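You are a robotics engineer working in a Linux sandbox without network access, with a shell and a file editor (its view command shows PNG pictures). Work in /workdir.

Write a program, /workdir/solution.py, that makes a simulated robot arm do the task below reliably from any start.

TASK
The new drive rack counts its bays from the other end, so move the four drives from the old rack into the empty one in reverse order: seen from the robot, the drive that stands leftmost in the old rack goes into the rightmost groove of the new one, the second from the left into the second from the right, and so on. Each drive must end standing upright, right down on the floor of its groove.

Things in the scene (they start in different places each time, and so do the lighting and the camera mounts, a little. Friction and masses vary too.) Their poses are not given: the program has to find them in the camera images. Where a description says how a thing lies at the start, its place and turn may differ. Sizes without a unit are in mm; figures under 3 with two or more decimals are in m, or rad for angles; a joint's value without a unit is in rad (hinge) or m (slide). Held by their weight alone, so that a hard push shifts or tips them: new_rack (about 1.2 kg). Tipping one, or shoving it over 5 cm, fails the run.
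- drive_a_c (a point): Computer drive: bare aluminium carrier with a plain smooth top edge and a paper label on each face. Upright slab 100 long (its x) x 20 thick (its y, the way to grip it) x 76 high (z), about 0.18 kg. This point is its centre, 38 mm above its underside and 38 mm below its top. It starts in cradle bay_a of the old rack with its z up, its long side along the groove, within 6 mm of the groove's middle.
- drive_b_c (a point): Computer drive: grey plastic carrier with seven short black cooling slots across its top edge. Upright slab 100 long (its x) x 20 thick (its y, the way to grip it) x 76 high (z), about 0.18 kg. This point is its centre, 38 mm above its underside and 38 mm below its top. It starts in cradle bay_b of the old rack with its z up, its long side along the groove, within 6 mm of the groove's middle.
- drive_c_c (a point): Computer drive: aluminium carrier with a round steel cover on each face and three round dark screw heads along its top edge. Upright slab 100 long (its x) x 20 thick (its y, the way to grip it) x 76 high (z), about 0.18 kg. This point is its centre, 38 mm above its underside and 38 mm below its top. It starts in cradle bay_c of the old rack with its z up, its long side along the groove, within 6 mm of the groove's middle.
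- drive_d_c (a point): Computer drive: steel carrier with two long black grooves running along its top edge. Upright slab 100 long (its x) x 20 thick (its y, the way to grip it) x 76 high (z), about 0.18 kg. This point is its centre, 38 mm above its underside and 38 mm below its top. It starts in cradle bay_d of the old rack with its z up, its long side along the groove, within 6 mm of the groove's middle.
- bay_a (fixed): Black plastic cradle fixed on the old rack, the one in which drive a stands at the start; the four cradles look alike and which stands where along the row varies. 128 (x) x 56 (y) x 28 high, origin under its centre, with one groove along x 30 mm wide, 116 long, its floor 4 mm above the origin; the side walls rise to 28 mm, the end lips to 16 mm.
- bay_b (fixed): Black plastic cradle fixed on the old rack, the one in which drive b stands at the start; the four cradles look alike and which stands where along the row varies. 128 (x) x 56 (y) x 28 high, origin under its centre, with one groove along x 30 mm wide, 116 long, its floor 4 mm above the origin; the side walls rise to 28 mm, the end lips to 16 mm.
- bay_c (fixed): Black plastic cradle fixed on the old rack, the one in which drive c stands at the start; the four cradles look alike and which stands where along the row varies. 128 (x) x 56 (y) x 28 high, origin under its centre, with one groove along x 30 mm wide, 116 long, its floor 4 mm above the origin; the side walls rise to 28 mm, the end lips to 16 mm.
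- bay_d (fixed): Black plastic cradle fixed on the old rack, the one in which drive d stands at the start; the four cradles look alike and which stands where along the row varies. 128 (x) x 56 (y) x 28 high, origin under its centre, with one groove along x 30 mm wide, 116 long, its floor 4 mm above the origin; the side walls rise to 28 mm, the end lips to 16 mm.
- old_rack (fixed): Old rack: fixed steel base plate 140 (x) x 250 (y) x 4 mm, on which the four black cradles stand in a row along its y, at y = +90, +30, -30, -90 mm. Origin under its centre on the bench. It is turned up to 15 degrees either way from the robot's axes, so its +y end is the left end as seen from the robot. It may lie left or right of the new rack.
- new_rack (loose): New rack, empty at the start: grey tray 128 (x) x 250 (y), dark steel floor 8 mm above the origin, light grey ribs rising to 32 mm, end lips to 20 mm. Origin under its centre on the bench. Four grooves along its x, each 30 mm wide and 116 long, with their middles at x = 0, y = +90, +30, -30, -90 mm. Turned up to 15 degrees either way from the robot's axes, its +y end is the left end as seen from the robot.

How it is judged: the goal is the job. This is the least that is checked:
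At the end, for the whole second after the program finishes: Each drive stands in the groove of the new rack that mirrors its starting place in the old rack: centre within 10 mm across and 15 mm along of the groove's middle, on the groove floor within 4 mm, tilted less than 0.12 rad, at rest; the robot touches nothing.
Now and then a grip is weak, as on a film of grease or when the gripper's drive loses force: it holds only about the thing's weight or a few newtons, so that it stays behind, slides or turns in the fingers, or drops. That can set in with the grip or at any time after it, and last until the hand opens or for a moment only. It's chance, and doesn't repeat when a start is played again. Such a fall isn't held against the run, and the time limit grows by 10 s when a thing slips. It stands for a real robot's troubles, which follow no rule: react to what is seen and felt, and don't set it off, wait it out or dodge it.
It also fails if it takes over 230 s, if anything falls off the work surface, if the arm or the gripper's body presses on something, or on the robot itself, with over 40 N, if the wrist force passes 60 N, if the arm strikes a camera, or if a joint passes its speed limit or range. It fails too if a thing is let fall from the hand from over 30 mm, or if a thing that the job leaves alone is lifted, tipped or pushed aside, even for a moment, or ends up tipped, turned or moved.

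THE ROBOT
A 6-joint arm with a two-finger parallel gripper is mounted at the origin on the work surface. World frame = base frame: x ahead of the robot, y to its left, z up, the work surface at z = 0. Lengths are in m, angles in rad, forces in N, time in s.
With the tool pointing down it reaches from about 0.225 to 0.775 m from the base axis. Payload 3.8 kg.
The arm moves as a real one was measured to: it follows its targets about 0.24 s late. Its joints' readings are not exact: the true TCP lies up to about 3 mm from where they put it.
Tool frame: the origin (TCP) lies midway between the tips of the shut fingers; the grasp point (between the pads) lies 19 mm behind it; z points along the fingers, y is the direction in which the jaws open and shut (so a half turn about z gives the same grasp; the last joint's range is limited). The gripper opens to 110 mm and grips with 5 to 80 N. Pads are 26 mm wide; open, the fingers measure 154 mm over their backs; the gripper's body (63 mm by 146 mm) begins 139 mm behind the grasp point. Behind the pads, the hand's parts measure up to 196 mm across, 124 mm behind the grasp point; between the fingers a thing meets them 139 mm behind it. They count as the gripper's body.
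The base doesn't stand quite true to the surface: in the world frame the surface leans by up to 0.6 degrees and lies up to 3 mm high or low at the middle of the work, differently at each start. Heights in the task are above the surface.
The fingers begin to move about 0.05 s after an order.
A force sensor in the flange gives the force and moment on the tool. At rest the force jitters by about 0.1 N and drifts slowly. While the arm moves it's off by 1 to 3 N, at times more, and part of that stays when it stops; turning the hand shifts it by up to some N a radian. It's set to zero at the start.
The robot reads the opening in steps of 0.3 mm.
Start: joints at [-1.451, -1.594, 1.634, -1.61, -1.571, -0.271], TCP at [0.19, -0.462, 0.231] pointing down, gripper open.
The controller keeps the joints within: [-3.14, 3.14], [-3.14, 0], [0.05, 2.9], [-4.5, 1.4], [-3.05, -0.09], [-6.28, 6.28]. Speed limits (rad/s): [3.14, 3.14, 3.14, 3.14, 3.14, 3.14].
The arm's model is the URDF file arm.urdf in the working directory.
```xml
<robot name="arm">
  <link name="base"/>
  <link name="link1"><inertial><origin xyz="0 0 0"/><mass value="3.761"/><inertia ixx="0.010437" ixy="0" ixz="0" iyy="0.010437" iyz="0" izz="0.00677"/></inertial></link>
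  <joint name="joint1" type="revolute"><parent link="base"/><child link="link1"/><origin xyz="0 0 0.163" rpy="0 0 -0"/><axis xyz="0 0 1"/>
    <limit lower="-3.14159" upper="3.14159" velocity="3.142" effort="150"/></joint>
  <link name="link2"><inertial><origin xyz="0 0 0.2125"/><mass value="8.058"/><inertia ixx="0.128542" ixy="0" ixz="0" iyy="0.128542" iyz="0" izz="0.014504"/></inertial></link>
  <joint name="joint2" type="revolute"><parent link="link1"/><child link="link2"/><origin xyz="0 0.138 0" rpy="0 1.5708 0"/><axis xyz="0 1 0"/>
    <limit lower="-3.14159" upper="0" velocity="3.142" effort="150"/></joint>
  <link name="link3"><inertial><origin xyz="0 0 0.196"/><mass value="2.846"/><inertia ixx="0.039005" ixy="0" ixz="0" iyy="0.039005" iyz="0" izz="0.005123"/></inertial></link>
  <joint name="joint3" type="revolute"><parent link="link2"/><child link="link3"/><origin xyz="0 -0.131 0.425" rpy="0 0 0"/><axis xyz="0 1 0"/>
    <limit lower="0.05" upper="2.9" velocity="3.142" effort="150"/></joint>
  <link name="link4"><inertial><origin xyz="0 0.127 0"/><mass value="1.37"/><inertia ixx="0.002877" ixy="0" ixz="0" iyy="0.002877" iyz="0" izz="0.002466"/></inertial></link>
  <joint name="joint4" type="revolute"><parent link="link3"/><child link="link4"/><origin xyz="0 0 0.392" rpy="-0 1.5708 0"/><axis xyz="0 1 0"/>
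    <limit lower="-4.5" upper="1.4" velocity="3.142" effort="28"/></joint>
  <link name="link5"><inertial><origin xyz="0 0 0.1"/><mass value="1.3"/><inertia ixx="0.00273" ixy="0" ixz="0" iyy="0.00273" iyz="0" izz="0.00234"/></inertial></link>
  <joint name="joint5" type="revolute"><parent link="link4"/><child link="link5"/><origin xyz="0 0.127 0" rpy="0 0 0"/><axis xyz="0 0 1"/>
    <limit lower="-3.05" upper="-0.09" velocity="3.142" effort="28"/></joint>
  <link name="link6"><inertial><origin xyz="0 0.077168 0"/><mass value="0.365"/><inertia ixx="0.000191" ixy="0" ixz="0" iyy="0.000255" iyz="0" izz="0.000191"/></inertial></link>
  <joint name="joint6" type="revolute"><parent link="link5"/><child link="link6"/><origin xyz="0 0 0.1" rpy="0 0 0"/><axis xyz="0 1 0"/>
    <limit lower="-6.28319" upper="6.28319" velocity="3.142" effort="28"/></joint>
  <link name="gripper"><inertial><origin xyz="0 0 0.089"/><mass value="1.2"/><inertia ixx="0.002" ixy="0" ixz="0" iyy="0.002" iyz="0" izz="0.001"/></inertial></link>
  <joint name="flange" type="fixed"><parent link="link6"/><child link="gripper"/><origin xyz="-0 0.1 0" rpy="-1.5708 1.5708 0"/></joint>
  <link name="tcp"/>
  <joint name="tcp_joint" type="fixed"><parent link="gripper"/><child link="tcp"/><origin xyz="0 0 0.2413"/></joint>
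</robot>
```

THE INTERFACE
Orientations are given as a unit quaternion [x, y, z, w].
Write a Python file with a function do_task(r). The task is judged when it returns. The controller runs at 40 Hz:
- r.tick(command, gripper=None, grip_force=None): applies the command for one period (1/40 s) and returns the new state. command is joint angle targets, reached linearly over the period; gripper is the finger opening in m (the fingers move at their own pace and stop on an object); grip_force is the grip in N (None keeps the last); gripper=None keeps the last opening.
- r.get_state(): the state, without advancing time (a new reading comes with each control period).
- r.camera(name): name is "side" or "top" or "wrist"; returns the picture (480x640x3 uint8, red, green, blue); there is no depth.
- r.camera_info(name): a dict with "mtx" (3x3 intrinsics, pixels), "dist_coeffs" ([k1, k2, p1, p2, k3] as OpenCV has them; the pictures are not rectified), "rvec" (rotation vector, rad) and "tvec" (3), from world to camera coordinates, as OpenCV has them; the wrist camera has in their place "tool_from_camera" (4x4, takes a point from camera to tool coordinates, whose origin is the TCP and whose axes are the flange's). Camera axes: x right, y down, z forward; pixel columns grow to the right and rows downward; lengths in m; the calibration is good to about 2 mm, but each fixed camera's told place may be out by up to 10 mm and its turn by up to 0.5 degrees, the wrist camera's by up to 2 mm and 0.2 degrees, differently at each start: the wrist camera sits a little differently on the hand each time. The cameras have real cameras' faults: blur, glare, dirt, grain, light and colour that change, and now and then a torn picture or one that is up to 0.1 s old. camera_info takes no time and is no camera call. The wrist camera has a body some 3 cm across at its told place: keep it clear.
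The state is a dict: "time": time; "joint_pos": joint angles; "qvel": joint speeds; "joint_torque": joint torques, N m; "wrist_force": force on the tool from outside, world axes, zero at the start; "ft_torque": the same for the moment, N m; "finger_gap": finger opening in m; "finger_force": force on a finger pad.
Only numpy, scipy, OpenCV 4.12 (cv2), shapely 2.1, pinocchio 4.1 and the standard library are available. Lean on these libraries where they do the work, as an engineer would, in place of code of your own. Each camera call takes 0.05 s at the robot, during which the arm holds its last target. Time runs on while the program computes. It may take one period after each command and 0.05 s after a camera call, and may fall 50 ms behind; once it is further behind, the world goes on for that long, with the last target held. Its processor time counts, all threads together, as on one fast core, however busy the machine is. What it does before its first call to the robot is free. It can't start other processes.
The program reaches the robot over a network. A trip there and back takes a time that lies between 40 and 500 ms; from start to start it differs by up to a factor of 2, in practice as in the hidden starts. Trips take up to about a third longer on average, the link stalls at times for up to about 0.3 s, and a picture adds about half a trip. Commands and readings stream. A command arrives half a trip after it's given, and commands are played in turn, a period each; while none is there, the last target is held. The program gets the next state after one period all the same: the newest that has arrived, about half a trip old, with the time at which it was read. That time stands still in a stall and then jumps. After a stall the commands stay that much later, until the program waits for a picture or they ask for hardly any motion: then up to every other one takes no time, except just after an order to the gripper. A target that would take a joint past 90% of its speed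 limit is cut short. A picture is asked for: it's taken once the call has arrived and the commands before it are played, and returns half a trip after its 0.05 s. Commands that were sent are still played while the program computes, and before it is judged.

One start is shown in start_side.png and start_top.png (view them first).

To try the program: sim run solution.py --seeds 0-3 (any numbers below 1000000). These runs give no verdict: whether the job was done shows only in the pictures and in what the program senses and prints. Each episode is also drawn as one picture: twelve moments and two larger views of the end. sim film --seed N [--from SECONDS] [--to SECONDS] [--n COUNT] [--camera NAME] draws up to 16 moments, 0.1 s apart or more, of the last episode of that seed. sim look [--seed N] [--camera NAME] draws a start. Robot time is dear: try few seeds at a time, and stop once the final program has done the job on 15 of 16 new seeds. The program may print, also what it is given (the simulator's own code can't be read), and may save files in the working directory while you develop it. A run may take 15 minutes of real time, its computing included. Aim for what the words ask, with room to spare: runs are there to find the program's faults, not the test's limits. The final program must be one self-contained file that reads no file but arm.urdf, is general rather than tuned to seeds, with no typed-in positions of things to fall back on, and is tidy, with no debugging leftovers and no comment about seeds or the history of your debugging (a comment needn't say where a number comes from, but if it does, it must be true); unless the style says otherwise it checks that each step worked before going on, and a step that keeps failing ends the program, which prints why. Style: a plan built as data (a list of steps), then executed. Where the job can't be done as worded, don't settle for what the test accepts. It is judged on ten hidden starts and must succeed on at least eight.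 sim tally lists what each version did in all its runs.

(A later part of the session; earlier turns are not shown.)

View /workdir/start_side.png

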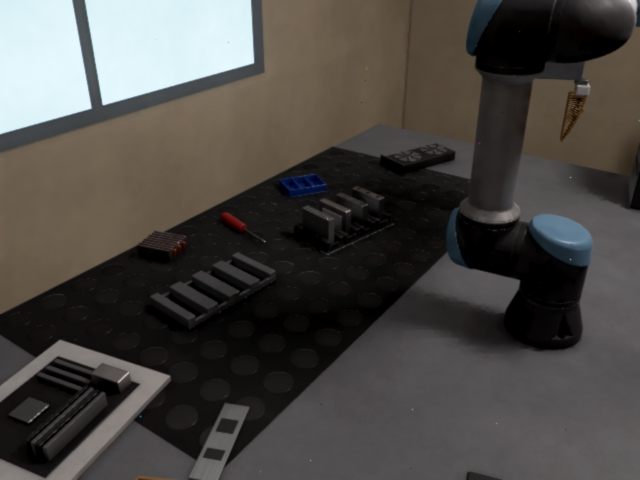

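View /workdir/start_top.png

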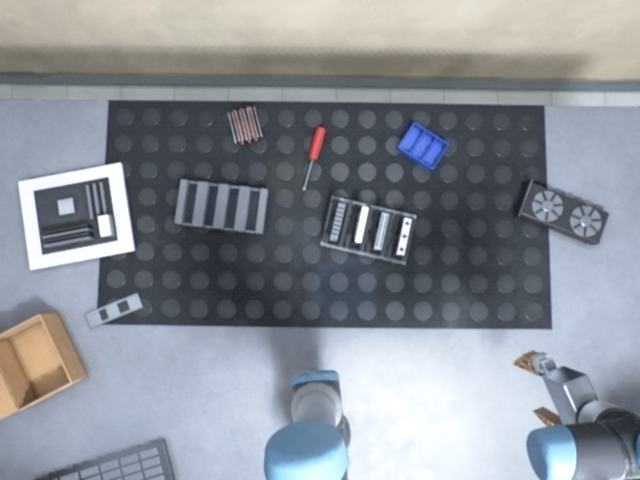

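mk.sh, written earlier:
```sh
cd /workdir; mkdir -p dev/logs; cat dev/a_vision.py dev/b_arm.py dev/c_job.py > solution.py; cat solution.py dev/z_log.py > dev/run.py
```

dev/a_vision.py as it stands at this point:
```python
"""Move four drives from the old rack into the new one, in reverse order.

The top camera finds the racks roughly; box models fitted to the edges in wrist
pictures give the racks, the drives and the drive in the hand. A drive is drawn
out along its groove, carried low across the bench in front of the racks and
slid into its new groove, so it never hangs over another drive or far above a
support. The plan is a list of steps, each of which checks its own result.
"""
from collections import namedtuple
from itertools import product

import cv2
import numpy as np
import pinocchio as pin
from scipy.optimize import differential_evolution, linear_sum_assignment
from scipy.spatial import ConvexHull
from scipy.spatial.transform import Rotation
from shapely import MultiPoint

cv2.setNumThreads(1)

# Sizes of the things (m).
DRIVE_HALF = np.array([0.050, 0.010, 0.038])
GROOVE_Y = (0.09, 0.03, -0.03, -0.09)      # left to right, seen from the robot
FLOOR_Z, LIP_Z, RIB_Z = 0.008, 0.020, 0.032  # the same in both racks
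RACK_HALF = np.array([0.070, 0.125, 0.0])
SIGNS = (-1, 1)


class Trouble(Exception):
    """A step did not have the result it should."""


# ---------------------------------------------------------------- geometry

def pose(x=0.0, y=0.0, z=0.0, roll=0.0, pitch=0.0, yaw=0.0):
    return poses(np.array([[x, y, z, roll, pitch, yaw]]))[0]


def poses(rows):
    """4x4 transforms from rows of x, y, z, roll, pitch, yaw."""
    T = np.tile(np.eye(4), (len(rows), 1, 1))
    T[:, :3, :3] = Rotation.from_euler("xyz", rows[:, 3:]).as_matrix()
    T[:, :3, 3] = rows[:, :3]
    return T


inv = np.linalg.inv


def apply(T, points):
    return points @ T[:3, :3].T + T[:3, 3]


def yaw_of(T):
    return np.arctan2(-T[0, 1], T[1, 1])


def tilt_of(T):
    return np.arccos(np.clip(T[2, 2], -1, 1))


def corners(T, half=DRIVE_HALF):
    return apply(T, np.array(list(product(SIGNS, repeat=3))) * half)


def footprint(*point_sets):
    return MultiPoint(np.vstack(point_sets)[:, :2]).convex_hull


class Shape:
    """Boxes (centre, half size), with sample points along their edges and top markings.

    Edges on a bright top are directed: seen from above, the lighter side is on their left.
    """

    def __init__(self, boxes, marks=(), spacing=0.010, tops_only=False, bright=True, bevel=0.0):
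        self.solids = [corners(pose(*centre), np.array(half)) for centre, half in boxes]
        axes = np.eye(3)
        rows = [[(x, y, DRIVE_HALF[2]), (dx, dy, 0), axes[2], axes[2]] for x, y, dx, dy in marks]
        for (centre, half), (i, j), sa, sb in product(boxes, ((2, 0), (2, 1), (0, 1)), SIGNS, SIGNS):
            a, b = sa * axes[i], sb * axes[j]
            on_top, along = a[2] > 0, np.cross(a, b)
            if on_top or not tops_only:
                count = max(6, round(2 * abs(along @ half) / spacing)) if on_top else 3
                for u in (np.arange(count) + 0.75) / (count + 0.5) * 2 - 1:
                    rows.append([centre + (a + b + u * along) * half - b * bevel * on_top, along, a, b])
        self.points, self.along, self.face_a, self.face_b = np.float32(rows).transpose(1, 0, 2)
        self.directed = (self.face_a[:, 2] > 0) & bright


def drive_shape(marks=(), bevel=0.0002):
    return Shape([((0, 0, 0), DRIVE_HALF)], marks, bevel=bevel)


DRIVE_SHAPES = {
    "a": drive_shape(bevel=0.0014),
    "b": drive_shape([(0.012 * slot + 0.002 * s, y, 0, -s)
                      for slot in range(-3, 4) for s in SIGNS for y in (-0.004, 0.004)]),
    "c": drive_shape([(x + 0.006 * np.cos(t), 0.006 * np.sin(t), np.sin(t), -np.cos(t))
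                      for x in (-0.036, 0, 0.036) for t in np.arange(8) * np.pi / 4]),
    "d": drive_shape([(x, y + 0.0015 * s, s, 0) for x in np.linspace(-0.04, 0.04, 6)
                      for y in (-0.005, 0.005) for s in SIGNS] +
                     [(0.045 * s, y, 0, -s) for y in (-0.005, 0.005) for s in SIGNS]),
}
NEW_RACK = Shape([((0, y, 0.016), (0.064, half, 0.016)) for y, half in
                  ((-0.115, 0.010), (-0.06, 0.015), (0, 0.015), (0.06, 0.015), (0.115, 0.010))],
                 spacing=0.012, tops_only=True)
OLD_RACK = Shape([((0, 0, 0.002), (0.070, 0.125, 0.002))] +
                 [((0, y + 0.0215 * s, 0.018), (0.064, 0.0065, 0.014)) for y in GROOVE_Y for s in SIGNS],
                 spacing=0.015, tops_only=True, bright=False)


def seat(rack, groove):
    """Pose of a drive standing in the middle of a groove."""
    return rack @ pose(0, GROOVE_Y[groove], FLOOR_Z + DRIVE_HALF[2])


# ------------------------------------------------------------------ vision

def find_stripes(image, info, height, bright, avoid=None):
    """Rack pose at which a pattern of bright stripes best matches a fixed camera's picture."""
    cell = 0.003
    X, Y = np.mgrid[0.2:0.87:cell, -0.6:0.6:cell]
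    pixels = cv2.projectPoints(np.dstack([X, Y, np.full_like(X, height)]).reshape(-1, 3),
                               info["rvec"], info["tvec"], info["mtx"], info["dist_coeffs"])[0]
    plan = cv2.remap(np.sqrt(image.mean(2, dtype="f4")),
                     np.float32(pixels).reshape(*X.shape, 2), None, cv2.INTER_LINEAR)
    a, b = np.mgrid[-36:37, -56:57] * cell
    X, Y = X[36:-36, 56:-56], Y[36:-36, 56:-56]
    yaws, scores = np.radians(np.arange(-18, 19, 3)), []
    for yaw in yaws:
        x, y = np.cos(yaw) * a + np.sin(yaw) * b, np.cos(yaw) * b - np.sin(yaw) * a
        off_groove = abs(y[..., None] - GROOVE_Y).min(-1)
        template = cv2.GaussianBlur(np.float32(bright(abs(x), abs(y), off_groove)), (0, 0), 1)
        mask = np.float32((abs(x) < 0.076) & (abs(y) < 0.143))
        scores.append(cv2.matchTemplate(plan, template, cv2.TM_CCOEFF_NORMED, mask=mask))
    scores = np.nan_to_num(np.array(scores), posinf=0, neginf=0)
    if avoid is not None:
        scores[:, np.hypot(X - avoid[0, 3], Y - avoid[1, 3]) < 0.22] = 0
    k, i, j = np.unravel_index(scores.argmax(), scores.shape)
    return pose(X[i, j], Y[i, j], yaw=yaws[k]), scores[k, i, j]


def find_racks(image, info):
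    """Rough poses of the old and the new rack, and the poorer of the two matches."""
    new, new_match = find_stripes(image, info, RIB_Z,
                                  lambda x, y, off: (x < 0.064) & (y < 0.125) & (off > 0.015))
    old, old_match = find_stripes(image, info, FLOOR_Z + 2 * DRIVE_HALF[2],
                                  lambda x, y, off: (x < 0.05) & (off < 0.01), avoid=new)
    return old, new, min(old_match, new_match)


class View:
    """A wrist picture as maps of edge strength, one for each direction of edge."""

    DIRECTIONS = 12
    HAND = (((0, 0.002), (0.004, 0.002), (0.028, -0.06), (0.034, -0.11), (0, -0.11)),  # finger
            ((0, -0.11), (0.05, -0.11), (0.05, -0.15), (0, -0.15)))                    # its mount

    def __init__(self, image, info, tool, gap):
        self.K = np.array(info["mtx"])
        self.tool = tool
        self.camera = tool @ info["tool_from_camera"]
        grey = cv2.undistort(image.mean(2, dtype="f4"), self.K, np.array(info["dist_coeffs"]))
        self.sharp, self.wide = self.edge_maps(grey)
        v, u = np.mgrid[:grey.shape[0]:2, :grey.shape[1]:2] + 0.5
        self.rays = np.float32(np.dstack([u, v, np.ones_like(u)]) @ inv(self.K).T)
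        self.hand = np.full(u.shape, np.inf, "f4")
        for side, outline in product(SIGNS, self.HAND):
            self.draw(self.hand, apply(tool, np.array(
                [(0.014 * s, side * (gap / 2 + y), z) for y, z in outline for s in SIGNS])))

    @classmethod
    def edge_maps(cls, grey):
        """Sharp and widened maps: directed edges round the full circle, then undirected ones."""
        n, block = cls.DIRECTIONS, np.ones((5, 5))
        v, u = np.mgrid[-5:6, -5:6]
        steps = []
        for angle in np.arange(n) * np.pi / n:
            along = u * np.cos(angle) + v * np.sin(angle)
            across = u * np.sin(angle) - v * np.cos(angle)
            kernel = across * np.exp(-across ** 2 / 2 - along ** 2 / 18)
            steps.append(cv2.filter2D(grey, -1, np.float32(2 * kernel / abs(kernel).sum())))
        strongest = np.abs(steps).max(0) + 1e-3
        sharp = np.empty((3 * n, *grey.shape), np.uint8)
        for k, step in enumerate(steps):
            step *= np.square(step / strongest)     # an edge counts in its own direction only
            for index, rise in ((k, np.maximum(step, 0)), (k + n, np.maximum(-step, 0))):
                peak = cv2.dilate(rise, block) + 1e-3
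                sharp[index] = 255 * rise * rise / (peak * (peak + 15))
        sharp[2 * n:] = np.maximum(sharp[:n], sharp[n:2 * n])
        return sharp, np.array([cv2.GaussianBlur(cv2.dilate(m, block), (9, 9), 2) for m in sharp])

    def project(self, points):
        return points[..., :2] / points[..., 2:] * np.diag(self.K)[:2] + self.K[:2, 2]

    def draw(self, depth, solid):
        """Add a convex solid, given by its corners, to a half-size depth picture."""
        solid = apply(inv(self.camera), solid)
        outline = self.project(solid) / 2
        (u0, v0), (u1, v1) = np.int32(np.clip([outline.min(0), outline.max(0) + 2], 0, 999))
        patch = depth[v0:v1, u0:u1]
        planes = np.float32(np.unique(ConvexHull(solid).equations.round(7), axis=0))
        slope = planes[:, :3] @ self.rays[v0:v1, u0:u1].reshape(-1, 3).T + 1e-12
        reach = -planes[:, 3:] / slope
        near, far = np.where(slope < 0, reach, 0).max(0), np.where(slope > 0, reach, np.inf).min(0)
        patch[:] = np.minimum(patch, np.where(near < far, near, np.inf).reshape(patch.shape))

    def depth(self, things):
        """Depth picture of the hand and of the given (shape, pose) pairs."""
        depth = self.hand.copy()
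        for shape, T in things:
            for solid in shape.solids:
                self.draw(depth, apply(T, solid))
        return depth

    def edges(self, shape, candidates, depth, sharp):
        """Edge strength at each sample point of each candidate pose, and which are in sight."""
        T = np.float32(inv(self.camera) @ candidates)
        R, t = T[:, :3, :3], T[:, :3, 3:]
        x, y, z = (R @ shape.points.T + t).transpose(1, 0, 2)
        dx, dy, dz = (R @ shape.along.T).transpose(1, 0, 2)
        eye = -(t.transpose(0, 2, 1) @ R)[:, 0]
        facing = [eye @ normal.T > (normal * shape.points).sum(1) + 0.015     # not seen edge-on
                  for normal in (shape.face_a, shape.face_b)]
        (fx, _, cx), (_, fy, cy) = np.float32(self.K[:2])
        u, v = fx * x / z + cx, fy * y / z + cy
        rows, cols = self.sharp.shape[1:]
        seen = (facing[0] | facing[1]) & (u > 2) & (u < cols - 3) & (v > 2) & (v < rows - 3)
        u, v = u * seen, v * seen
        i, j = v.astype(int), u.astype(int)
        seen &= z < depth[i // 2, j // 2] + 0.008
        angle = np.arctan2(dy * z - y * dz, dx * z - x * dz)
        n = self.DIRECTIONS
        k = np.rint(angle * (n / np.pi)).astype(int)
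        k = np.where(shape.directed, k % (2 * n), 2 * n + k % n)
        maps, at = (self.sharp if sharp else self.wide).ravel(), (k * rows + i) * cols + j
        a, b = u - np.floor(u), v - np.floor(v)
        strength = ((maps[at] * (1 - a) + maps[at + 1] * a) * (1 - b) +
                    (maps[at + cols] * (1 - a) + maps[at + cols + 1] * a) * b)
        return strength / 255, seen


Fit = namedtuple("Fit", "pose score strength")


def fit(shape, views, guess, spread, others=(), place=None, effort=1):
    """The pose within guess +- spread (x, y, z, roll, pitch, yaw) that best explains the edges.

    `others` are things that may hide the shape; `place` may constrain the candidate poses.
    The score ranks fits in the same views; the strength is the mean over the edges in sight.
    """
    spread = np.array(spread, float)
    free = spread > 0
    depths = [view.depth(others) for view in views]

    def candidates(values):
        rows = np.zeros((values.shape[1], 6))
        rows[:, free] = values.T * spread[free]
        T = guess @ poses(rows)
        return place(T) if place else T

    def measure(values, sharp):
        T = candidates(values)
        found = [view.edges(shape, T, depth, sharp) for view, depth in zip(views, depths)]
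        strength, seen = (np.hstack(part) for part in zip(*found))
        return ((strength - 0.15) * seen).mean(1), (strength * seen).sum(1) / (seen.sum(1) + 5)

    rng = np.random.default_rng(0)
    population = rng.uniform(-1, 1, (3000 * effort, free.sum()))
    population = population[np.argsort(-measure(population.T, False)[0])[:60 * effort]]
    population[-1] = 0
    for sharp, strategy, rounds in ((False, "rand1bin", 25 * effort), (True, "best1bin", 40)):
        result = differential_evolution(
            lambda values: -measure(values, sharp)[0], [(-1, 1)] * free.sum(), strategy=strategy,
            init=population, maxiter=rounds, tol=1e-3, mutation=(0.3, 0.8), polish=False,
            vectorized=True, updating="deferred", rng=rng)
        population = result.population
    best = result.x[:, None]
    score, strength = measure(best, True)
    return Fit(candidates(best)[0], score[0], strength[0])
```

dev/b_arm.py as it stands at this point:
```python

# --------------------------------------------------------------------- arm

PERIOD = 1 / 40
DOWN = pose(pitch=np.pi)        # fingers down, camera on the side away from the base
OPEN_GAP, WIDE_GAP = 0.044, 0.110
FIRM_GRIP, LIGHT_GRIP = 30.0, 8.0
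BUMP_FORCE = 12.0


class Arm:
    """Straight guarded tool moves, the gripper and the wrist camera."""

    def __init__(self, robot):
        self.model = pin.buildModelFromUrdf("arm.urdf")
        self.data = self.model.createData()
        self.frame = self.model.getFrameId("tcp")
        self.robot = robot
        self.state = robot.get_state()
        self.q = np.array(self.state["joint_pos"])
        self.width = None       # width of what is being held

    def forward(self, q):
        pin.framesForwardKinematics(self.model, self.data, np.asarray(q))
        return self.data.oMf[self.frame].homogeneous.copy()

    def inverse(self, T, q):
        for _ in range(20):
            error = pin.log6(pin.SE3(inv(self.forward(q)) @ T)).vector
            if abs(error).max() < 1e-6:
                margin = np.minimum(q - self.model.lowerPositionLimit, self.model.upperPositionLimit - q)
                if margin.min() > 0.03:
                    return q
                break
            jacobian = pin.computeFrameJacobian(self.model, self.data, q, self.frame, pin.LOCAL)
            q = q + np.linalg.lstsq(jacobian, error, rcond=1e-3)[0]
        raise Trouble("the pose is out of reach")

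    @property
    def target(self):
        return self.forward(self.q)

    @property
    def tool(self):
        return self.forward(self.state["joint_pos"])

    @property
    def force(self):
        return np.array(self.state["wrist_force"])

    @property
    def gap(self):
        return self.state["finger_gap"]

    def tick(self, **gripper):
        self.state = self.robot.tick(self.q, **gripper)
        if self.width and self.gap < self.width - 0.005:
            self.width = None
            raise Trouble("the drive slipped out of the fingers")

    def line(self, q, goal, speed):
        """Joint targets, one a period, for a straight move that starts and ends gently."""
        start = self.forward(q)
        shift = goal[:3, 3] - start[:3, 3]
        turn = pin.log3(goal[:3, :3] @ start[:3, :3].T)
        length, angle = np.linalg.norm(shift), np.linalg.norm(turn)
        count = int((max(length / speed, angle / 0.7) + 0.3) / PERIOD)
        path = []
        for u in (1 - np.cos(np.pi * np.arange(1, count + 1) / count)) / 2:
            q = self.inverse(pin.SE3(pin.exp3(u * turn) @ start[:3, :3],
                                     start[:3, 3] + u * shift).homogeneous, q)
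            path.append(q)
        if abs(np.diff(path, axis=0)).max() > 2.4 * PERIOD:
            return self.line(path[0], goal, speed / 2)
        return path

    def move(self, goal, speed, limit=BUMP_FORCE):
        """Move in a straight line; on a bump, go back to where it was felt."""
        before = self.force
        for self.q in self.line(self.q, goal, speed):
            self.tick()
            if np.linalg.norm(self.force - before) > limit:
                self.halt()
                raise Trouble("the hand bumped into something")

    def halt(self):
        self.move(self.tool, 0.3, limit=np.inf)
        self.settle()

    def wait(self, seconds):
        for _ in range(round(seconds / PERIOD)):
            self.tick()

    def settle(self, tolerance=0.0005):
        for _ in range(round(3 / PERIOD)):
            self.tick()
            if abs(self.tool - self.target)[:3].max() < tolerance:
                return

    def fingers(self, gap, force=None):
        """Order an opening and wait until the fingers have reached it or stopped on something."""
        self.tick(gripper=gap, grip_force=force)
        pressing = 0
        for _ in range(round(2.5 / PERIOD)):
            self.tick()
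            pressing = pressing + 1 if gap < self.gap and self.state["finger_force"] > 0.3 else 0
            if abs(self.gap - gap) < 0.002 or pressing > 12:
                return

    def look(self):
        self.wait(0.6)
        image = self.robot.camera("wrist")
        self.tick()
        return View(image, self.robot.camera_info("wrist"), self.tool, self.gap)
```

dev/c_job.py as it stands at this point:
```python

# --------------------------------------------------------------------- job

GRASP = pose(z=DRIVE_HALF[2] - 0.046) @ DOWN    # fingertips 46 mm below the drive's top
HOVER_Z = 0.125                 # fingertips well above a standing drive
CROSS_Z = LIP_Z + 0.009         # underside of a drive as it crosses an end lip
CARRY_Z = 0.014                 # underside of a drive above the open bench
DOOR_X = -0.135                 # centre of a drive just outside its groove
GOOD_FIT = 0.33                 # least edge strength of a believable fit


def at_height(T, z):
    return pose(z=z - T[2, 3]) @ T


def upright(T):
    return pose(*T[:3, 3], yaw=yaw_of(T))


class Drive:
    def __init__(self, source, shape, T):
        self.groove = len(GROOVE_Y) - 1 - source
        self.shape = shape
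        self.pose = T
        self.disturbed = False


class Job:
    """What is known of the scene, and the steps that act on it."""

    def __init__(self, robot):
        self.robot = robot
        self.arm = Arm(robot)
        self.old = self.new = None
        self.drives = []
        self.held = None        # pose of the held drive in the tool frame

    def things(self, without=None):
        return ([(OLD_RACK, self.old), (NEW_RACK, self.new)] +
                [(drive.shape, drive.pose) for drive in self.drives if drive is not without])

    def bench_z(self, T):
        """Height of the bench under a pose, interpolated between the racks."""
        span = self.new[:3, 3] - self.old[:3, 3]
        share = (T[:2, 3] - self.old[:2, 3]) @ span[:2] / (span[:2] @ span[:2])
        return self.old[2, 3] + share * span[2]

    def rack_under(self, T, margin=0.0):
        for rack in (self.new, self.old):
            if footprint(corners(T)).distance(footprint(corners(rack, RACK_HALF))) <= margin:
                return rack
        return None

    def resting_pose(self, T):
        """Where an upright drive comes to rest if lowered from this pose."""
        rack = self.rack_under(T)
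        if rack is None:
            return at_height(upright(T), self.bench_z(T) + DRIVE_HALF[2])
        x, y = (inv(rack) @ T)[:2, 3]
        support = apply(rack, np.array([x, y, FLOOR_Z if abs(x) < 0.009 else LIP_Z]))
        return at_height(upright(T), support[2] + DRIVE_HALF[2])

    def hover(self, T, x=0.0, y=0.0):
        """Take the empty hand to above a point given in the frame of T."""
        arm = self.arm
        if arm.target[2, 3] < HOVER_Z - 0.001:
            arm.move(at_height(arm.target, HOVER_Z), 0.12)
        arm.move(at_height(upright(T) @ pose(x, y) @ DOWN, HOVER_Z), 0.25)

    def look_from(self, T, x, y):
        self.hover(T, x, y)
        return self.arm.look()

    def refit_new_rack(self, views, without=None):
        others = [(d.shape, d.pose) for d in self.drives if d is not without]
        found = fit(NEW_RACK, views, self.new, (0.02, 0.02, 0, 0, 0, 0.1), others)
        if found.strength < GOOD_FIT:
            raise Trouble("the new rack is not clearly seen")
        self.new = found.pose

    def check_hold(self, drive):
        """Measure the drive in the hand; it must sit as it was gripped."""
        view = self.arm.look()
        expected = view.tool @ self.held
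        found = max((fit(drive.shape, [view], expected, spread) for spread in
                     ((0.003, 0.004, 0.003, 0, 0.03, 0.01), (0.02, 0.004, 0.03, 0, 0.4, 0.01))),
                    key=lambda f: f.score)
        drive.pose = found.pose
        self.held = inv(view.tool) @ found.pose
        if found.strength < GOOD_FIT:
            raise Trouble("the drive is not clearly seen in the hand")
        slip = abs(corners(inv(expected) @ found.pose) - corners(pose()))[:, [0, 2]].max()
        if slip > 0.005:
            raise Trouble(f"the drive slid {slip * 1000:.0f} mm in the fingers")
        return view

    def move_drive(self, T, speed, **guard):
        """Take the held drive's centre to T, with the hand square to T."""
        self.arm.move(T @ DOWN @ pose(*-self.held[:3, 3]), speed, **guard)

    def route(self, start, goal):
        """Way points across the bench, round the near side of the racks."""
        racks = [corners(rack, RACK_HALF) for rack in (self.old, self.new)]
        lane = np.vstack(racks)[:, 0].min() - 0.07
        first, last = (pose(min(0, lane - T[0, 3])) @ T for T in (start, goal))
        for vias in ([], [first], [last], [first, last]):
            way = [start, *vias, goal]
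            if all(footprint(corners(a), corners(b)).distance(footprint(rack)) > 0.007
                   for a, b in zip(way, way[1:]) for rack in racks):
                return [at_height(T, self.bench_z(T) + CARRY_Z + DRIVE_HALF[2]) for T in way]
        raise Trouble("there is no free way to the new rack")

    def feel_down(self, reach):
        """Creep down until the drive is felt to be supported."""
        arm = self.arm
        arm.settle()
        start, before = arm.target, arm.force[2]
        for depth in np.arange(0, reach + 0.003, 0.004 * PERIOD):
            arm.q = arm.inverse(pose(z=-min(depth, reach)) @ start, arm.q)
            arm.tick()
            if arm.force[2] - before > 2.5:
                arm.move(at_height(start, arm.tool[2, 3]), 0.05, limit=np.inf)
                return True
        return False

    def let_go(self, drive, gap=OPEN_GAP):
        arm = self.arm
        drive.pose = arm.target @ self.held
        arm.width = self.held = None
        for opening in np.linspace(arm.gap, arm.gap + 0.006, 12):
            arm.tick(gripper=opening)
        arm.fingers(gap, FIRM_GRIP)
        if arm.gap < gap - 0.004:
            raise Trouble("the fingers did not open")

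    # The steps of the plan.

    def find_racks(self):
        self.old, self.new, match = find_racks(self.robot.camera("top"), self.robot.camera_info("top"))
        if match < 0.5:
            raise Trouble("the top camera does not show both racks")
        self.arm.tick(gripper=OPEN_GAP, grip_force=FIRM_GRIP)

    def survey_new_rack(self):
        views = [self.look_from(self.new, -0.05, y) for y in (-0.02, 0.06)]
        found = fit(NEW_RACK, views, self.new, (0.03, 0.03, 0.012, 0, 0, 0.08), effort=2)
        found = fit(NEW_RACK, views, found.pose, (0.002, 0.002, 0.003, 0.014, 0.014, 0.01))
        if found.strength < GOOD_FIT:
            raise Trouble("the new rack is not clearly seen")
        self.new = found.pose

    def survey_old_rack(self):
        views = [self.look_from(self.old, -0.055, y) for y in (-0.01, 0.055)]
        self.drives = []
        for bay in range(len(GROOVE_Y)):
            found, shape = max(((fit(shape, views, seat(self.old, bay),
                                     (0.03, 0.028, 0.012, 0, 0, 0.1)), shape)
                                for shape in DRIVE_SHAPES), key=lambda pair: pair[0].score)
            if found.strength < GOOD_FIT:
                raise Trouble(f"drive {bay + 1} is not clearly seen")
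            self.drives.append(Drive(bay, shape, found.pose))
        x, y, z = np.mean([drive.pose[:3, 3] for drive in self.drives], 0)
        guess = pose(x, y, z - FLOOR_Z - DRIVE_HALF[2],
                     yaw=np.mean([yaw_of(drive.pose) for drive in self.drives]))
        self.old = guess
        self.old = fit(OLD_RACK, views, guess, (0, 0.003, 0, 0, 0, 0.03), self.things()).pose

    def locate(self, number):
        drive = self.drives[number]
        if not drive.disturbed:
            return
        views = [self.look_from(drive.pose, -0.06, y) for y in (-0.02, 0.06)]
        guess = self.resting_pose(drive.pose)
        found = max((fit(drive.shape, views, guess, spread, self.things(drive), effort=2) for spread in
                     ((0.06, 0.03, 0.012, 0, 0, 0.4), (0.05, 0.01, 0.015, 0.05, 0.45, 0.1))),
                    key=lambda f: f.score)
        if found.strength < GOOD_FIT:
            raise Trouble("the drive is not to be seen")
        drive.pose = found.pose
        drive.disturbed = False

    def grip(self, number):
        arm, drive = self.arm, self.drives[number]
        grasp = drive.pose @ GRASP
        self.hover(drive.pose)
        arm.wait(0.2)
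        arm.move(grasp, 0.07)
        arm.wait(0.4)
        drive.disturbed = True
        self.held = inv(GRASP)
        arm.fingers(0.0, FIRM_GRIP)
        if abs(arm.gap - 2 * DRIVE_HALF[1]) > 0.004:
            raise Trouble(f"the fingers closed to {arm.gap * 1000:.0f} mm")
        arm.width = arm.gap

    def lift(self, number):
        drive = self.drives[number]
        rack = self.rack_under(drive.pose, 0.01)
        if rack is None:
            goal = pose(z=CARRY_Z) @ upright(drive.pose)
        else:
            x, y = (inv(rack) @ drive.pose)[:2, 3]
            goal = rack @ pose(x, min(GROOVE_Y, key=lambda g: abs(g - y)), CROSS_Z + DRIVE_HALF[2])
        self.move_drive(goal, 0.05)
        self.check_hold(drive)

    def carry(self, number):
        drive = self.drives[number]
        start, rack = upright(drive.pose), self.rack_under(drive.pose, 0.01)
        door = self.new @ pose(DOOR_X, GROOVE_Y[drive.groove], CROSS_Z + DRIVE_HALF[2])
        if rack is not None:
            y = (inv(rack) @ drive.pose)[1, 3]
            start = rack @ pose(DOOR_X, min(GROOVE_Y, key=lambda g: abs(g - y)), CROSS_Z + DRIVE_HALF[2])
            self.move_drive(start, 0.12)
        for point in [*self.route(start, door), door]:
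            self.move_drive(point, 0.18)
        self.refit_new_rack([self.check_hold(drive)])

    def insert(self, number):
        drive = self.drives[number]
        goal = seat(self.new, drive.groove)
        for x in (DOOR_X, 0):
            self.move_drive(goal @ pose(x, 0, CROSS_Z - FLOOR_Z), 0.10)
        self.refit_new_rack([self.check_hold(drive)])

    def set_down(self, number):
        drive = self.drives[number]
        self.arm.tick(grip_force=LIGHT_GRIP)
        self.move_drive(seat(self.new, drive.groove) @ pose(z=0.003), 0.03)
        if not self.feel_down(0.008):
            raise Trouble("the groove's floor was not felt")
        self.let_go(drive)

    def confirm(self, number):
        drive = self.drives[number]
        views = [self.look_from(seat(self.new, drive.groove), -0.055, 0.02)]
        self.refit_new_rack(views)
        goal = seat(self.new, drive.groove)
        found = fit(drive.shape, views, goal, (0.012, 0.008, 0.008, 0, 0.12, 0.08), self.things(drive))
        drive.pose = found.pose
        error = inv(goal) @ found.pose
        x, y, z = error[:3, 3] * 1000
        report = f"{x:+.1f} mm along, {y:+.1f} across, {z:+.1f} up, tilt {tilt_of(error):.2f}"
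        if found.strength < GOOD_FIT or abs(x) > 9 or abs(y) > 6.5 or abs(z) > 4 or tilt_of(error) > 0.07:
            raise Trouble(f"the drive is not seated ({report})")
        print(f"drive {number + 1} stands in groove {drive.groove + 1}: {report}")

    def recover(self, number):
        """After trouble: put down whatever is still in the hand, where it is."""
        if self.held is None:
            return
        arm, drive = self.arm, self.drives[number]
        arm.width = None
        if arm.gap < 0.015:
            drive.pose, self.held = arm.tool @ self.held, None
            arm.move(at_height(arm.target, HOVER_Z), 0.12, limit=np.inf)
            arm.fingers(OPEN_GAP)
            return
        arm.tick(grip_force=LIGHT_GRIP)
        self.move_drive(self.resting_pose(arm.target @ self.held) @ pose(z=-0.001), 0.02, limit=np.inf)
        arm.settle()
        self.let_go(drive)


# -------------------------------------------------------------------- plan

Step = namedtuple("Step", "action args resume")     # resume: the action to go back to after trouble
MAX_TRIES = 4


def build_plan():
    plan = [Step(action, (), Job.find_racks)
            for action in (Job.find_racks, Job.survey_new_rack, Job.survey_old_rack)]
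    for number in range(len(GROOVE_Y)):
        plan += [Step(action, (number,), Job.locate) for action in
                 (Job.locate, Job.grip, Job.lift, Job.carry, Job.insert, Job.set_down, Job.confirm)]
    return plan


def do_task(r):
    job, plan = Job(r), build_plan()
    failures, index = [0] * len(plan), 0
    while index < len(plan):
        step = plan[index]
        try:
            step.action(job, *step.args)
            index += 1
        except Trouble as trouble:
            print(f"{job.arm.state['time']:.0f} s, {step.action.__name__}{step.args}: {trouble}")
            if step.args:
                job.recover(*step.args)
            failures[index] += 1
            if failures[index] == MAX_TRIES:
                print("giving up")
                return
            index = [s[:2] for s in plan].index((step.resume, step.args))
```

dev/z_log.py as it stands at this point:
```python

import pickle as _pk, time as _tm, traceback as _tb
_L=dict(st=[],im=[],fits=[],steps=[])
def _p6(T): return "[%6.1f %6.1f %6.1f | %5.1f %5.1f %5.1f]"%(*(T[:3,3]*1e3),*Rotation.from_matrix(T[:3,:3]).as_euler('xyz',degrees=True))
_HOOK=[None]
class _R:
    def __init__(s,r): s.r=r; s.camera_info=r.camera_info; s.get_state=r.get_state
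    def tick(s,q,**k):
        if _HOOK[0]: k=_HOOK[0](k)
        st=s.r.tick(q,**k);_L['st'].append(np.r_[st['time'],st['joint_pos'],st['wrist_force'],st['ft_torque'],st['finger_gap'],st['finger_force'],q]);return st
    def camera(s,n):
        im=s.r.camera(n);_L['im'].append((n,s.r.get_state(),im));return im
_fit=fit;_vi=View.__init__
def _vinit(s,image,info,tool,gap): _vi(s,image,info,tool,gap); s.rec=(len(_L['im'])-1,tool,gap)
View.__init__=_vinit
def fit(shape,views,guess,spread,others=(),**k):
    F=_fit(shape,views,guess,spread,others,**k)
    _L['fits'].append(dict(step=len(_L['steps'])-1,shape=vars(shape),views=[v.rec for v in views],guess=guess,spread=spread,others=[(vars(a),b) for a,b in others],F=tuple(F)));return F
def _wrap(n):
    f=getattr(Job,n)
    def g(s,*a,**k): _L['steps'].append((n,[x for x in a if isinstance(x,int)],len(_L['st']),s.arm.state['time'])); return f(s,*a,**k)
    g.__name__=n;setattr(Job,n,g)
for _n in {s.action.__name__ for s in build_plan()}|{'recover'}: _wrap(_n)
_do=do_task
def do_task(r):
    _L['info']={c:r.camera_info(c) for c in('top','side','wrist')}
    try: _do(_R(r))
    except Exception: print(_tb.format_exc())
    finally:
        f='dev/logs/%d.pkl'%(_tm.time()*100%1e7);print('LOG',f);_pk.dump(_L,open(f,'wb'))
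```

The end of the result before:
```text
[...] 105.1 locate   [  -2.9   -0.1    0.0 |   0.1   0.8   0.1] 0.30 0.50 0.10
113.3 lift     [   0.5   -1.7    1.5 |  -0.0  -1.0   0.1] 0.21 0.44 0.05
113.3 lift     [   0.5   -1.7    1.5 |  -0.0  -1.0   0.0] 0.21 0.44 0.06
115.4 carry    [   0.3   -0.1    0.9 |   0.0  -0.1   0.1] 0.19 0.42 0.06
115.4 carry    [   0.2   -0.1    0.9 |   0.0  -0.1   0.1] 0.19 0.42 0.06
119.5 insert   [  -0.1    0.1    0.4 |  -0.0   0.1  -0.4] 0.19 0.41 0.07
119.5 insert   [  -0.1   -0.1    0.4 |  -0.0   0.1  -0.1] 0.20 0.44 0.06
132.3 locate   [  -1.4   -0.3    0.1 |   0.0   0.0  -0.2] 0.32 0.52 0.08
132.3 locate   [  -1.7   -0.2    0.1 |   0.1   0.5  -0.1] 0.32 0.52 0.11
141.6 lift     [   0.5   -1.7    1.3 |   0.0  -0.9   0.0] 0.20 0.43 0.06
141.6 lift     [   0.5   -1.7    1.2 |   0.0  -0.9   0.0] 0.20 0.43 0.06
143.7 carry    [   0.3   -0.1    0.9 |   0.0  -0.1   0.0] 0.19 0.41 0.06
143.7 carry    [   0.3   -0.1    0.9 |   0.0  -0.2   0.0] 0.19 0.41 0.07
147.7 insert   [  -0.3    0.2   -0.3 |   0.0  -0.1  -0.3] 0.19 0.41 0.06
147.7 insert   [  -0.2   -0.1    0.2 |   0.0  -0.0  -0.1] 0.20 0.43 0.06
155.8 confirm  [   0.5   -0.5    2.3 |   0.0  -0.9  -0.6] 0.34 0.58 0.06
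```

```bash
cd /workdir; python3 - <<'E'
s=open('dev/a_vision.py').read()
s=s.replace("NEW_RACK = Shape([((0, y, 0.016), (0.064, half, 0.016)) for y, half in","# The ribs are rounded, so their outline shows a little below their tops.\nNEW_RACK = Shape([((0, y, 0.0154), (0.064, half, 0.0154)) for y, half in")
open('dev/a_vision.py','w').write(s)
s=open('dev/b_arm.py').read()
s=s.replace("FIRM_GRIP, LIGHT_GRIP = 30.0, 8.0\nBUMP_FORCE = 12.0","FIRM_GRIP, LIGHT_GRIP = 14.0, 6.0   # N; a drive that is pushed slides in the fingers, harming nothing\nBUMP_FORCE = 8.0")
s=s.replace("        self.width = None       # width of what is being held\n","        self.width = None           # width of what is being held\n        self.free_force = self.force    # the sensor's drifting reading when nothing is touched\n        self.guarded = True\n")
a=s.index('    def tick(');b=s.index('    def line(')
s=s[:a]+'''    @property
    def load(self):
        return self.force - self.free_force

    @contextmanager
    def touching(self):
        """Contact is expected inside this block."""
        guarded, self.guarded = self.guarded, False
        try:
            yield
        finally:
            self.guarded = guarded

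    def tick(self, **gripper):
        self.state = self.robot.tick(self.q, **gripper)
        if self.width and self.gap < self.width - 0.005:
            self.width = None
            raise Trouble("the drive slipped out of the fingers")
        if self.guarded:
            self.free_force += np.clip(self.load, -4, 4) * PERIOD
            if np.linalg.norm(self.load) > BUMP_FORCE:
                if not self.width:
                    with self.touching():
                        self.move(pose(z=0.003) @ self.tool, 0.3)
                        self.settle()
                raise Trouble("the hand felt a bump")

'''+s[b:]
a=s.index('    def line(');b=s.index('    def wait(')
s=s[:a]+'''    def move(self, goal, speed):
        """Move in a straight line at the given mean speed, starting and ending gently."""
        start, path = self.target, [self.q]
        shift = goal[:3, 3] - start[:3, 3]
        turn = pin.log3(goal[:3, :3] @ start[:3, :3].T)
        count = int((max(np.linalg.norm(shift) / speed, np.linalg.norm(turn) / 0.7) + 0.3) / PERIOD)
        for u in (1 - np.cos(np.pi * np.arange(1, count + 1) / count)) / 2:
            point = pin.SE3(pin.exp3(u * turn) @ start[:3, :3], start[:3, 3] + u * shift)
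            path.append(self.inverse(point.homogeneous, path[-1]))
        stretch = int(abs(np.diff(path, axis=0)).max() / (JOINT_SPEED * PERIOD)) + 1
        for a, b in zip(path, path[1:]):
            for q in np.linspace(a, b, stretch + 1)[1:]:
                self.q = q
                self.tick()

'''+s[b:]
s=s.replace("BUMP_FORCE = 8.0","BUMP_FORCE = 8.0\nJOINT_SPEED = 2.0")
open('dev/b_arm.py','w').write(s)
s=open('dev/a_vision.py').read().replace("from itertools","from contextlib import contextmanager\nfrom itertools");open('dev/a_vision.py','w').write(s)
E
cat > dev/c_job.py <<'E'

# --------------------------------------------------------------------- job

GRASP = pose(z=DRIVE_HALF[2] - 0.046) @ DOWN    # fingertips 46 mm below the drive's top
HOVER_Z = 0.125                 # fingertips well above a standing drive
SEARCH_Z = 0.22
CROSS_Z = LIP_Z + 0.008         # underside of a drive as it crosses an end lip
CARRY_Z = 0.012                 # underside of a drive above the open bench
DOOR_X = -0.14                  # centre of a drive just outside its groove
GOOD_FIT, GOOD_FIT_IN_HAND = 0.33, 0.25     # least edge strength of a believable fit


def at_height(T, z):
    return pose(z=z - T[2, 3]) @ T


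def upright(T):
    return pose(*T[:3, 3], yaw=yaw_of(T))


def best(fits):
    return max(fits, key=lambda found: found.score)


def nearest_groove(rack, T):
    return int(np.argmin(abs((inv(rack) @ T)[1, 3] - np.array(GROOVE_Y))))


def over_groove(rack, groove, x):
    """Pose of a drive at x along a groove, high enough to cross the end lips."""
    return seat(rack, groove) @ pose(x, 0, CROSS_Z - FLOOR_Z)


class Drive:
    def __init__(self, name, bay, T):
        self.name, self.shape = name, DRIVE_SHAPES[name]
        self.bay, self.groove = bay, len(GROOVE_Y) - 1 - bay
        self.pose = T
        self.status = "seen"    # or "moved", "lost", "seated"


class Job:
    """What is known of the scene, and the steps that act on it."""

    def __init__(self, robot):
        self.robot = robot
        self.arm = Arm(robot)
        self.old = self.new = None
        self.drives = []        # in the order of their bays
        self.held = None        # pose of the held drive in the tool frame

    # The scene.

    def things(self, without=None):
        return ([(OLD_RACK, self.old), (NEW_RACK, self.new)] +
                [(drive.shape, drive.pose) for drive in self.drives if drive is not without])

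    def bench_z(self, T):
        """Height of the bench under a pose, interpolated between the racks."""
        span = self.new[:3, 3] - self.old[:3, 3]
        share = (T[:2, 3] - self.old[:2, 3]) @ span[:2] / (span[:2] @ span[:2])
        return self.old[2, 3] + share * span[2]

    def rack_under(self, T, margin=0.0):
        for rack in (self.new, self.old):
            if footprint(corners(T)).distance(footprint(corners(rack, RACK_HALF))) <= margin:
                return rack
        return None

    def resting_pose(self, T):
        """Where an upright drive meets a support if lowered from this pose."""
        rack = self.rack_under(T)
        if rack is None:
            return at_height(upright(T), self.bench_z(T) + DRIVE_HALF[2])
        x, y = (inv(rack) @ T)[:2, 3]
        support = apply(rack, np.array([x, y, FLOOR_Z if abs(x) < 0.012 else LIP_Z]))
        return at_height(upright(T), support[2] + DRIVE_HALF[2])

    def route(self, start, goal):
        """Way points across the bench, round the near side of the racks."""
        racks = [corners(rack, RACK_HALF) for rack in (self.old, self.new)]
        lane = np.vstack(racks)[:, 0].min() - 0.075
        first, last = (pose(min(0, lane - T[0, 3])) @ T for T in (start, goal))
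        for clearance, vias in product((0.015, 0.003), ([], [first], [last], [first, last])):
            way = [start, *vias, goal]
            if all(footprint(corners(a), corners(b)).distance(footprint(rack)) > clearance
                   for a, b in zip(way, way[1:]) for rack in racks):
                return [at_height(T, self.bench_z(T) + CARRY_Z + DRIVE_HALF[2]) for T in way]
        raise Trouble("there is no free way to the new rack")

    # Looking.

    def hover(self, T, x=0.0, y=0.0, z=HOVER_Z):
        """Take the empty hand to above a point given in the frame of T."""
        arm = self.arm
        if arm.target[2, 3] < HOVER_Z - 0.001:
            arm.move(at_height(arm.target, HOVER_Z), 0.12)
        arm.move(at_height(upright(T) @ pose(x, y) @ DOWN, z), 0.25)

    def look_from(self, *place):
        self.hover(*place)
        return self.arm.look()

    def refit_new_rack(self, views):
        """Follow the loose rack, should it have been nudged."""
        others = [(drive.shape, drive.pose) for drive in self.drives]
        found = best(fit(NEW_RACK, views, self.new, (shift, shift, 0, 0, 0, 6 * shift), others)
                     for shift in (0.002, 0.025))
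        if found.strength >= GOOD_FIT:
            self.new = found.pose
        return found.strength >= GOOD_FIT

    def check_hold(self, drive):
        """Measure the drive in the hand: it must still sit as it did. Returns the view."""
        for _ in range(2):
            view = self.arm.look()
            expected = view.tool @ self.held
            near = fit(drive.shape, [view], expected, (0.003, 0.004, 0.003, 0, 0.03, 0.01))
            far = fit(drive.shape, [view], expected, (0.025, 0.004, 0.03, 0, 0.5, 0.01), effort=2)
            found = far if far.score > near.score + 0.02 else near
            slip = abs(corners(inv(expected) @ found.pose) - corners(pose()))[:, [0, 2]].max()
            if found.strength >= GOOD_FIT_IN_HAND and slip < 0.005:
                drive.pose, self.held = found.pose, inv(view.tool) @ found.pose
                return view
        if found.strength < GOOD_FIT_IN_HAND:
            raise Trouble("the drive is not seen in the hand as it was gripped")
        self.held = inv(view.tool) @ found.pose
        raise Trouble(f"the drive slid {slip * 1000:.0f} mm in the fingers")

    def judge(self, drive, found):
        """Take over a fit of a free-standing drive and note whether it is seated in its groove."""
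        if found.strength < GOOD_FIT:
            drive.status = "lost"
            return
        error = inv(seat(self.new, drive.groove)) @ found.pose
        seated = (abs(error[:3, 3]) < (0.009, 0.0065, 0.0035)).all() and tilt_of(error) < 0.07
        drive.pose, drive.status = found.pose, "seated" if seated else "seen"

    def check_seats(self, drives, view):
        if not self.refit_new_rack([view]):
            raise Trouble("the new rack is not clearly seen")
        for drive in drives:
            self.judge(drive, fit(drive.shape, [view], seat(self.new, drive.groove),
                                  (0.016, 0.008, 0.008, 0, 0.15, 0.08), self.things(drive), effort=2))
            if drive.status != "seated":
                drive.status = "moved"
                raise Trouble(f"drive {drive.name} is not seen to be seated")

    # Handling.

    def move_drive(self, T, speed):
        """Take the held drive's centre to T, with the hand square to T."""
        self.arm.move(T @ DOWN @ pose(*-self.held[:3, 3]), speed)

    def feel_down(self, reach):
        """Creep down until the drive is felt to be supported; says whether it was."""
        arm = self.arm
        arm.settle()
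        start = arm.target
        for depth in np.arange(0, reach + 0.003, 0.003 * PERIOD):
            if arm.load[2] > 4:
                arm.move(at_height(start, arm.tool[2, 3]), 0.05)
                return True
            arm.q = arm.inverse(pose(z=-min(depth, reach)) @ start, arm.q)
            arm.tick()
        return False

    def let_go(self, drive, gap=OPEN_GAP):
        arm = self.arm
        drive.pose = arm.target @ self.held
        arm.width = self.held = None
        with arm.touching():
            for opening in np.linspace(arm.gap, arm.gap + 0.006, 12):
                arm.tick(gripper=opening)
            arm.fingers(gap, FIRM_GRIP)
        if arm.gap < gap - 0.004:
            raise Trouble("the fingers did not open")

    # The steps of the plan.

    def find_racks(self):
        self.old, self.new, match = find_racks(self.robot.camera("top"), self.robot.camera_info("top"))
        if match < 0.5:
            raise Trouble("the top camera does not show both racks")
        self.arm.tick(gripper=OPEN_GAP, grip_force=FIRM_GRIP)

    def survey_new_rack(self):
        views = [self.look_from(self.new, -0.05, y) for y in (-0.02, 0.06)]
        found = fit(NEW_RACK, views, self.new, (0.03, 0.03, 0.012, 0, 0, 0.08), effort=2)
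        found = fit(NEW_RACK, views, found.pose, (0.002, 0.002, 0.003, 0.012, 0.012, 0.01))
        if found.strength < GOOD_FIT:
            raise Trouble("the new rack is not clearly seen")
        self.new = found.pose

    def survey_old_rack(self):
        views = [self.look_from(self.old, -0.06, y, 0.14) for y in (-0.01, 0.055)]
        fits = [[fit(shape, views, seat(self.old, bay), (0.03, 0.028, 0.012, 0, 0, 0.1))
                 for shape in DRIVE_SHAPES.values()] for bay in range(len(GROOVE_Y))]
        pairs = zip(*linear_sum_assignment([[-found.score for found in row] for row in fits]))
        self.drives = []
        for bay, kind in pairs:
            if fits[bay][kind].strength < GOOD_FIT:
                raise Trouble(f"the drive in bay {bay + 1} is not clearly seen")
            self.drives.append(Drive(list(DRIVE_SHAPES)[kind], bay, fits[bay][kind].pose))
        x, y, z = np.mean([drive.pose[:3, 3] for drive in self.drives], 0)
        self.old = pose(x, y, z - FLOOR_Z - DRIVE_HALF[2],
                        yaw=np.mean([yaw_of(drive.pose) for drive in self.drives]))
        self.old = fit(OLD_RACK, views, self.old, (0, 0.003, 0, 0, 0, 0.03), self.things()).pose

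    def locate(self, drive):
        """Find a drive again that is not where it was last seen."""
        if drive.status == "seen":
            return
        others = self.things(drive)
        guess, views = self.resting_pose(drive.pose), []
        if drive.status == "lost":
            views.append(self.look_from(guess, -0.07, 0.02, SEARCH_Z))
            guess = self.resting_pose(best(
                fit(drive.shape, views, guess, spread, others, effort=4) for spread in
                ((0.1, 0.06, 0.014, 0, 0, 0.7), (0.1, 0.012, 0.018, 0, 0.45, 0.1))).pose)
        views += [self.look_from(guess, x, y) for x, y in ((-0.06, 0.06), (-0.04, -0.01))]
        level = fit(drive.shape, views, guess, (0.04, 0.02, 0.016, 0, 0, 0.3), others, effort=2)
        tilted = best(fit(drive.shape, views, guess, spread, others, effort=2) for spread in
                      ((0.04, 0.008, 0.018, 0, 0.5, 0.1), (0.02, 0.02, 0.014, 0.45, 0, 0.1)))
        found = tilted if tilted.score > level.score + 0.03 else level
        if self.rack_under(found.pose, 0.03) is self.new:
            self.refit_new_rack(views)
        self.judge(drive, found)
        if drive.status == "lost":
            raise Trouble("the drive is not seen standing where it was left")

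    def grip(self, drive):
        arm = self.arm
        grasp = drive.pose @ GRASP
        drive.status = "moved"
        arm.move(grasp @ pose(z=-0.085), 0.25)
        arm.wait(0.2)
        arm.move(grasp, 0.07)
        arm.wait(0.4)
        self.held = inv(GRASP)
        with arm.touching():
            arm.fingers(0.0, FIRM_GRIP)
        if abs(arm.gap - 2 * DRIVE_HALF[1]) > 0.004:
            raise Trouble(f"the fingers closed to {arm.gap * 1000:.0f} mm")
        arm.width = arm.gap

    def lift(self, drive):
        rack = self.rack_under(drive.pose, 0.01)
        if rack is None:
            goal = pose(z=CARRY_Z) @ upright(drive.pose)
        else:
            goal = over_groove(rack, nearest_groove(rack, drive.pose), (inv(rack) @ drive.pose)[0, 3])
        self.move_drive(goal, 0.04)
        self.check_hold(drive)

    def carry(self, drive):
        """Bring the drive in line with its groove."""
        start, rack = upright(drive.pose), self.rack_under(drive.pose, 0.01)
        if rack is self.new and nearest_groove(rack, start) == drive.groove:
            return
        if rack is not None:
            start = over_groove(rack, nearest_groove(rack, start), DOOR_X)
            self.move_drive(start, 0.10)
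        door = over_groove(self.new, drive.groove, DOOR_X)
        for point in [*self.route(start, door), door]:
            self.move_drive(point, 0.16)
        if not self.refit_new_rack([self.check_hold(drive)]):
            raise Trouble("the new rack is not clearly seen")

    def insert(self, drive):
        for x in ((inv(self.new) @ drive.pose)[0, 3], 0):
            self.move_drive(over_groove(self.new, drive.groove, x), 0.08)
        self.check_hold(drive)

    def set_down(self, drive):
        with self.arm.touching():
            self.move_drive(seat(self.new, drive.groove) @ pose(z=0.0025), 0.03)
            self.arm.tick(grip_force=LIGHT_GRIP)
            if not self.feel_down(0.006):
                raise Trouble("the groove's floor was not felt")
        self.let_go(drive)

    def confirm(self, drive):
        self.check_seats([drive], self.look_from(seat(self.new, drive.groove), -0.055, 0.02))

    def inspect(self):
        self.check_seats(self.drives, self.look_from(self.new, -0.055, 0.02, 0.14))
        for drive in self.drives:
            error = inv(seat(self.new, drive.groove)) @ drive.pose
            x, y, z = error[:3, 3] * 1000
            print(f"drive {drive.name}: bay {drive.bay + 1} -> groove {drive.groove + 1}, {x:+.1f} mm "
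                  f"along, {y:+.1f} across, {z:+.1f} up, tilt {tilt_of(error):.2f} rad")

    def recover(self, drive):
        """After trouble: stand the drive down where it is, and free the hand."""
        arm = self.arm
        if self.held is None:
            return
        arm.width = None
        last_seen = arm.tool @ self.held
        with arm.touching():
            arm.wait(0.8)
            if arm.gap < 0.015:
                drive.pose, drive.status, self.held = last_seen, "lost", None
                arm.move(at_height(arm.target, HOVER_Z), 0.12)
                arm.fingers(OPEN_GAP)
                return
            rest = self.resting_pose(arm.target @ self.held) @ GRASP
            arm.tick(grip_force=LIGHT_GRIP)
            arm.move(at_height(arm.target, min(rest[2, 3], arm.target[2, 3])), 0.02)
            arm.wait(0.5)
            self.let_go(drive)


# -------------------------------------------------------------------- plan

Step = namedtuple("Step", "action bay resume")  # resume: index of the step to go on from after trouble
TRANSFER = (Job.locate, Job.grip, Job.lift, Job.carry, Job.insert, Job.set_down, Job.confirm)
MAX_TRIES = 4


def build_plan():
    plan = [Step(Job.find_racks, None, 0), Step(Job.survey_new_rack, None, 1),
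            Step(Job.survey_old_rack, None, 2)]
    first_transfer = len(plan)
    for bay in range(len(GROOVE_Y)):
        plan += [Step(action, bay, len(plan)) for action in TRANSFER]
    return plan + [Step(Job.inspect, None, first_transfer)]


def do_task(r):
    plan = build_plan()
    job, failures, index = Job(r), [0] * len(plan), 0
    while index < len(plan):
        step = plan[index]
        drive = None if step.bay is None else job.drives[step.bay]
        try:
            if drive is None:
                step.action(job)
            elif drive.status != "seated":
                step.action(job, drive)
            index += 1
        except Trouble as trouble:
            label = step.action.__name__ + (f" (drive {drive.name})" if drive else "")
            print(f"{job.arm.state['time']:.0f} s, {label}: {trouble}")
            job.recover(drive)
            failures[index] += 1
            if failures[index] == MAX_TRIES:
                print(f"Stopped: {label} failed {MAX_TRIES} times.")
                return
            index = step.resume
    print("Done.")
E
sed -i 's/\[x for x in a if isinstance(x,int)\]/[x.name for x in a if x]/' dev/z_log.py; sh dev/mk.sh; time sim run dev/run.py --seeds 1-4
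```

```text
seed 1: ran (244.85 s, 16.97 s of it while the program computed)
  peaks (forces smoothed over 0.04 s; joint_speed as a share of its limit): {'wrist_N': 14.98, 'joint_speed': 0.35}
  printed:
    51 s, lift (drive a): the drive slid 11 mm in the fingers
    77 s, carry (drive a): the drive slid 15 mm in the fingers
    109 s, confirm (drive a): drive a is not seen to be seated
    143 s, set_down (drive d): the groove's floor was not felt
    162 s, lift (drive c): the drive slid 26 mm in the fingers
    179 s, lift (drive c): the drive slid 21 mm in the fingers
    222 s, inspect: drive a is not seen to be seated
    229 s, inspect: drive a is not seen to be seated
    236 s, inspect: drive a is not seen to be seated
    243 s, inspect: drive a is not seen to be seated
    Stopped: inspect failed 4 times.
    LOG dev/logs/8850177.pkl
seed 2: ran (159.98 s, 12.5 s of it while the program computed)
  peaks (forces smoothed over 0.04 s; joint_speed as a share of its limit): {'wrist_N': 12.54, 'joint_speed': 0.2}
  printed:
    69 s, confirm (drive a): drive a is not seen to be seated
    102 s, confirm (drive d): drive d is not seen to be seated
    137 s, inspect: drive a is not seen to be seated
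    144 s, inspect: drive a is not seen to be seated
    151 s, inspect: drive a is not seen to be seated
    158 s, inspect: drive a is not seen to be seated
    Stopped: inspect failed 4 times.
    LOG dev/logs/8843751.pkl
seed 3: ran (77.22 s, 5.83 s of it while the program computed)
  peaks (forces smoothed over 0.04 s; joint_speed as a share of its limit): {'wrist_N': 12.39, 'joint_speed': 0.37}
  printed:
    22 s, lift (drive a): the drive slid 26 mm in the fingers
    39 s, lift (drive a): the drive slid 21 mm in the fingers
    55 s, lift (drive a): the drive slid 24 mm in the fingers
    72 s, lift (drive a): the drive slid 24 mm in the fingers
    Stopped: lift (drive a) failed 4 times.
    LOG dev/logs/8839652.pkl
seed 4: ran (123.93 s, 8.83 s of it while the program computed)
  peaks (forces smoothed over 0.04 s; joint_speed as a share of its limit): {'wrist_N': 14.19, 'joint_speed': 0.23}
  printed:
    82 s, set_down (drive b): the groove's floor was not felt
    116 s, confirm (drive a): drive a is not seen to be seated
    drive d: bay 1 -> groove 4, +1.1 mm along, +0.1 across, -0.3 up, tilt 0.00 rad
    drive c: bay 2 -> groove 3, +0.8 mm along, +0.5 across, +1.2 up, tilt 0.01 rad
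    drive b: bay 3 -> groove 2, -0.4 mm along, +0.6 across, +0.6 up, tilt 0.02 rad
    drive a: bay 4 -> groove 1, +0.1 mm along, +1.4 across, -1.2 up, tilt 0.01 rad
    Done.
    LOG dev/logs/8843271.pkl
seed 1 drawn, picture: /workdir/pics/film_10_1.png
seed 2 drawn, picture: /workdir/pics/film_10_2.png
seed 3 drawn, picture: /workdir/pics/film_10_3.png
seed 4 drawn, picture: /workdir/pics/film_10_4.png
4 run

real	2m33.209s
user	0m0.031s
sys	0m0.013s
```

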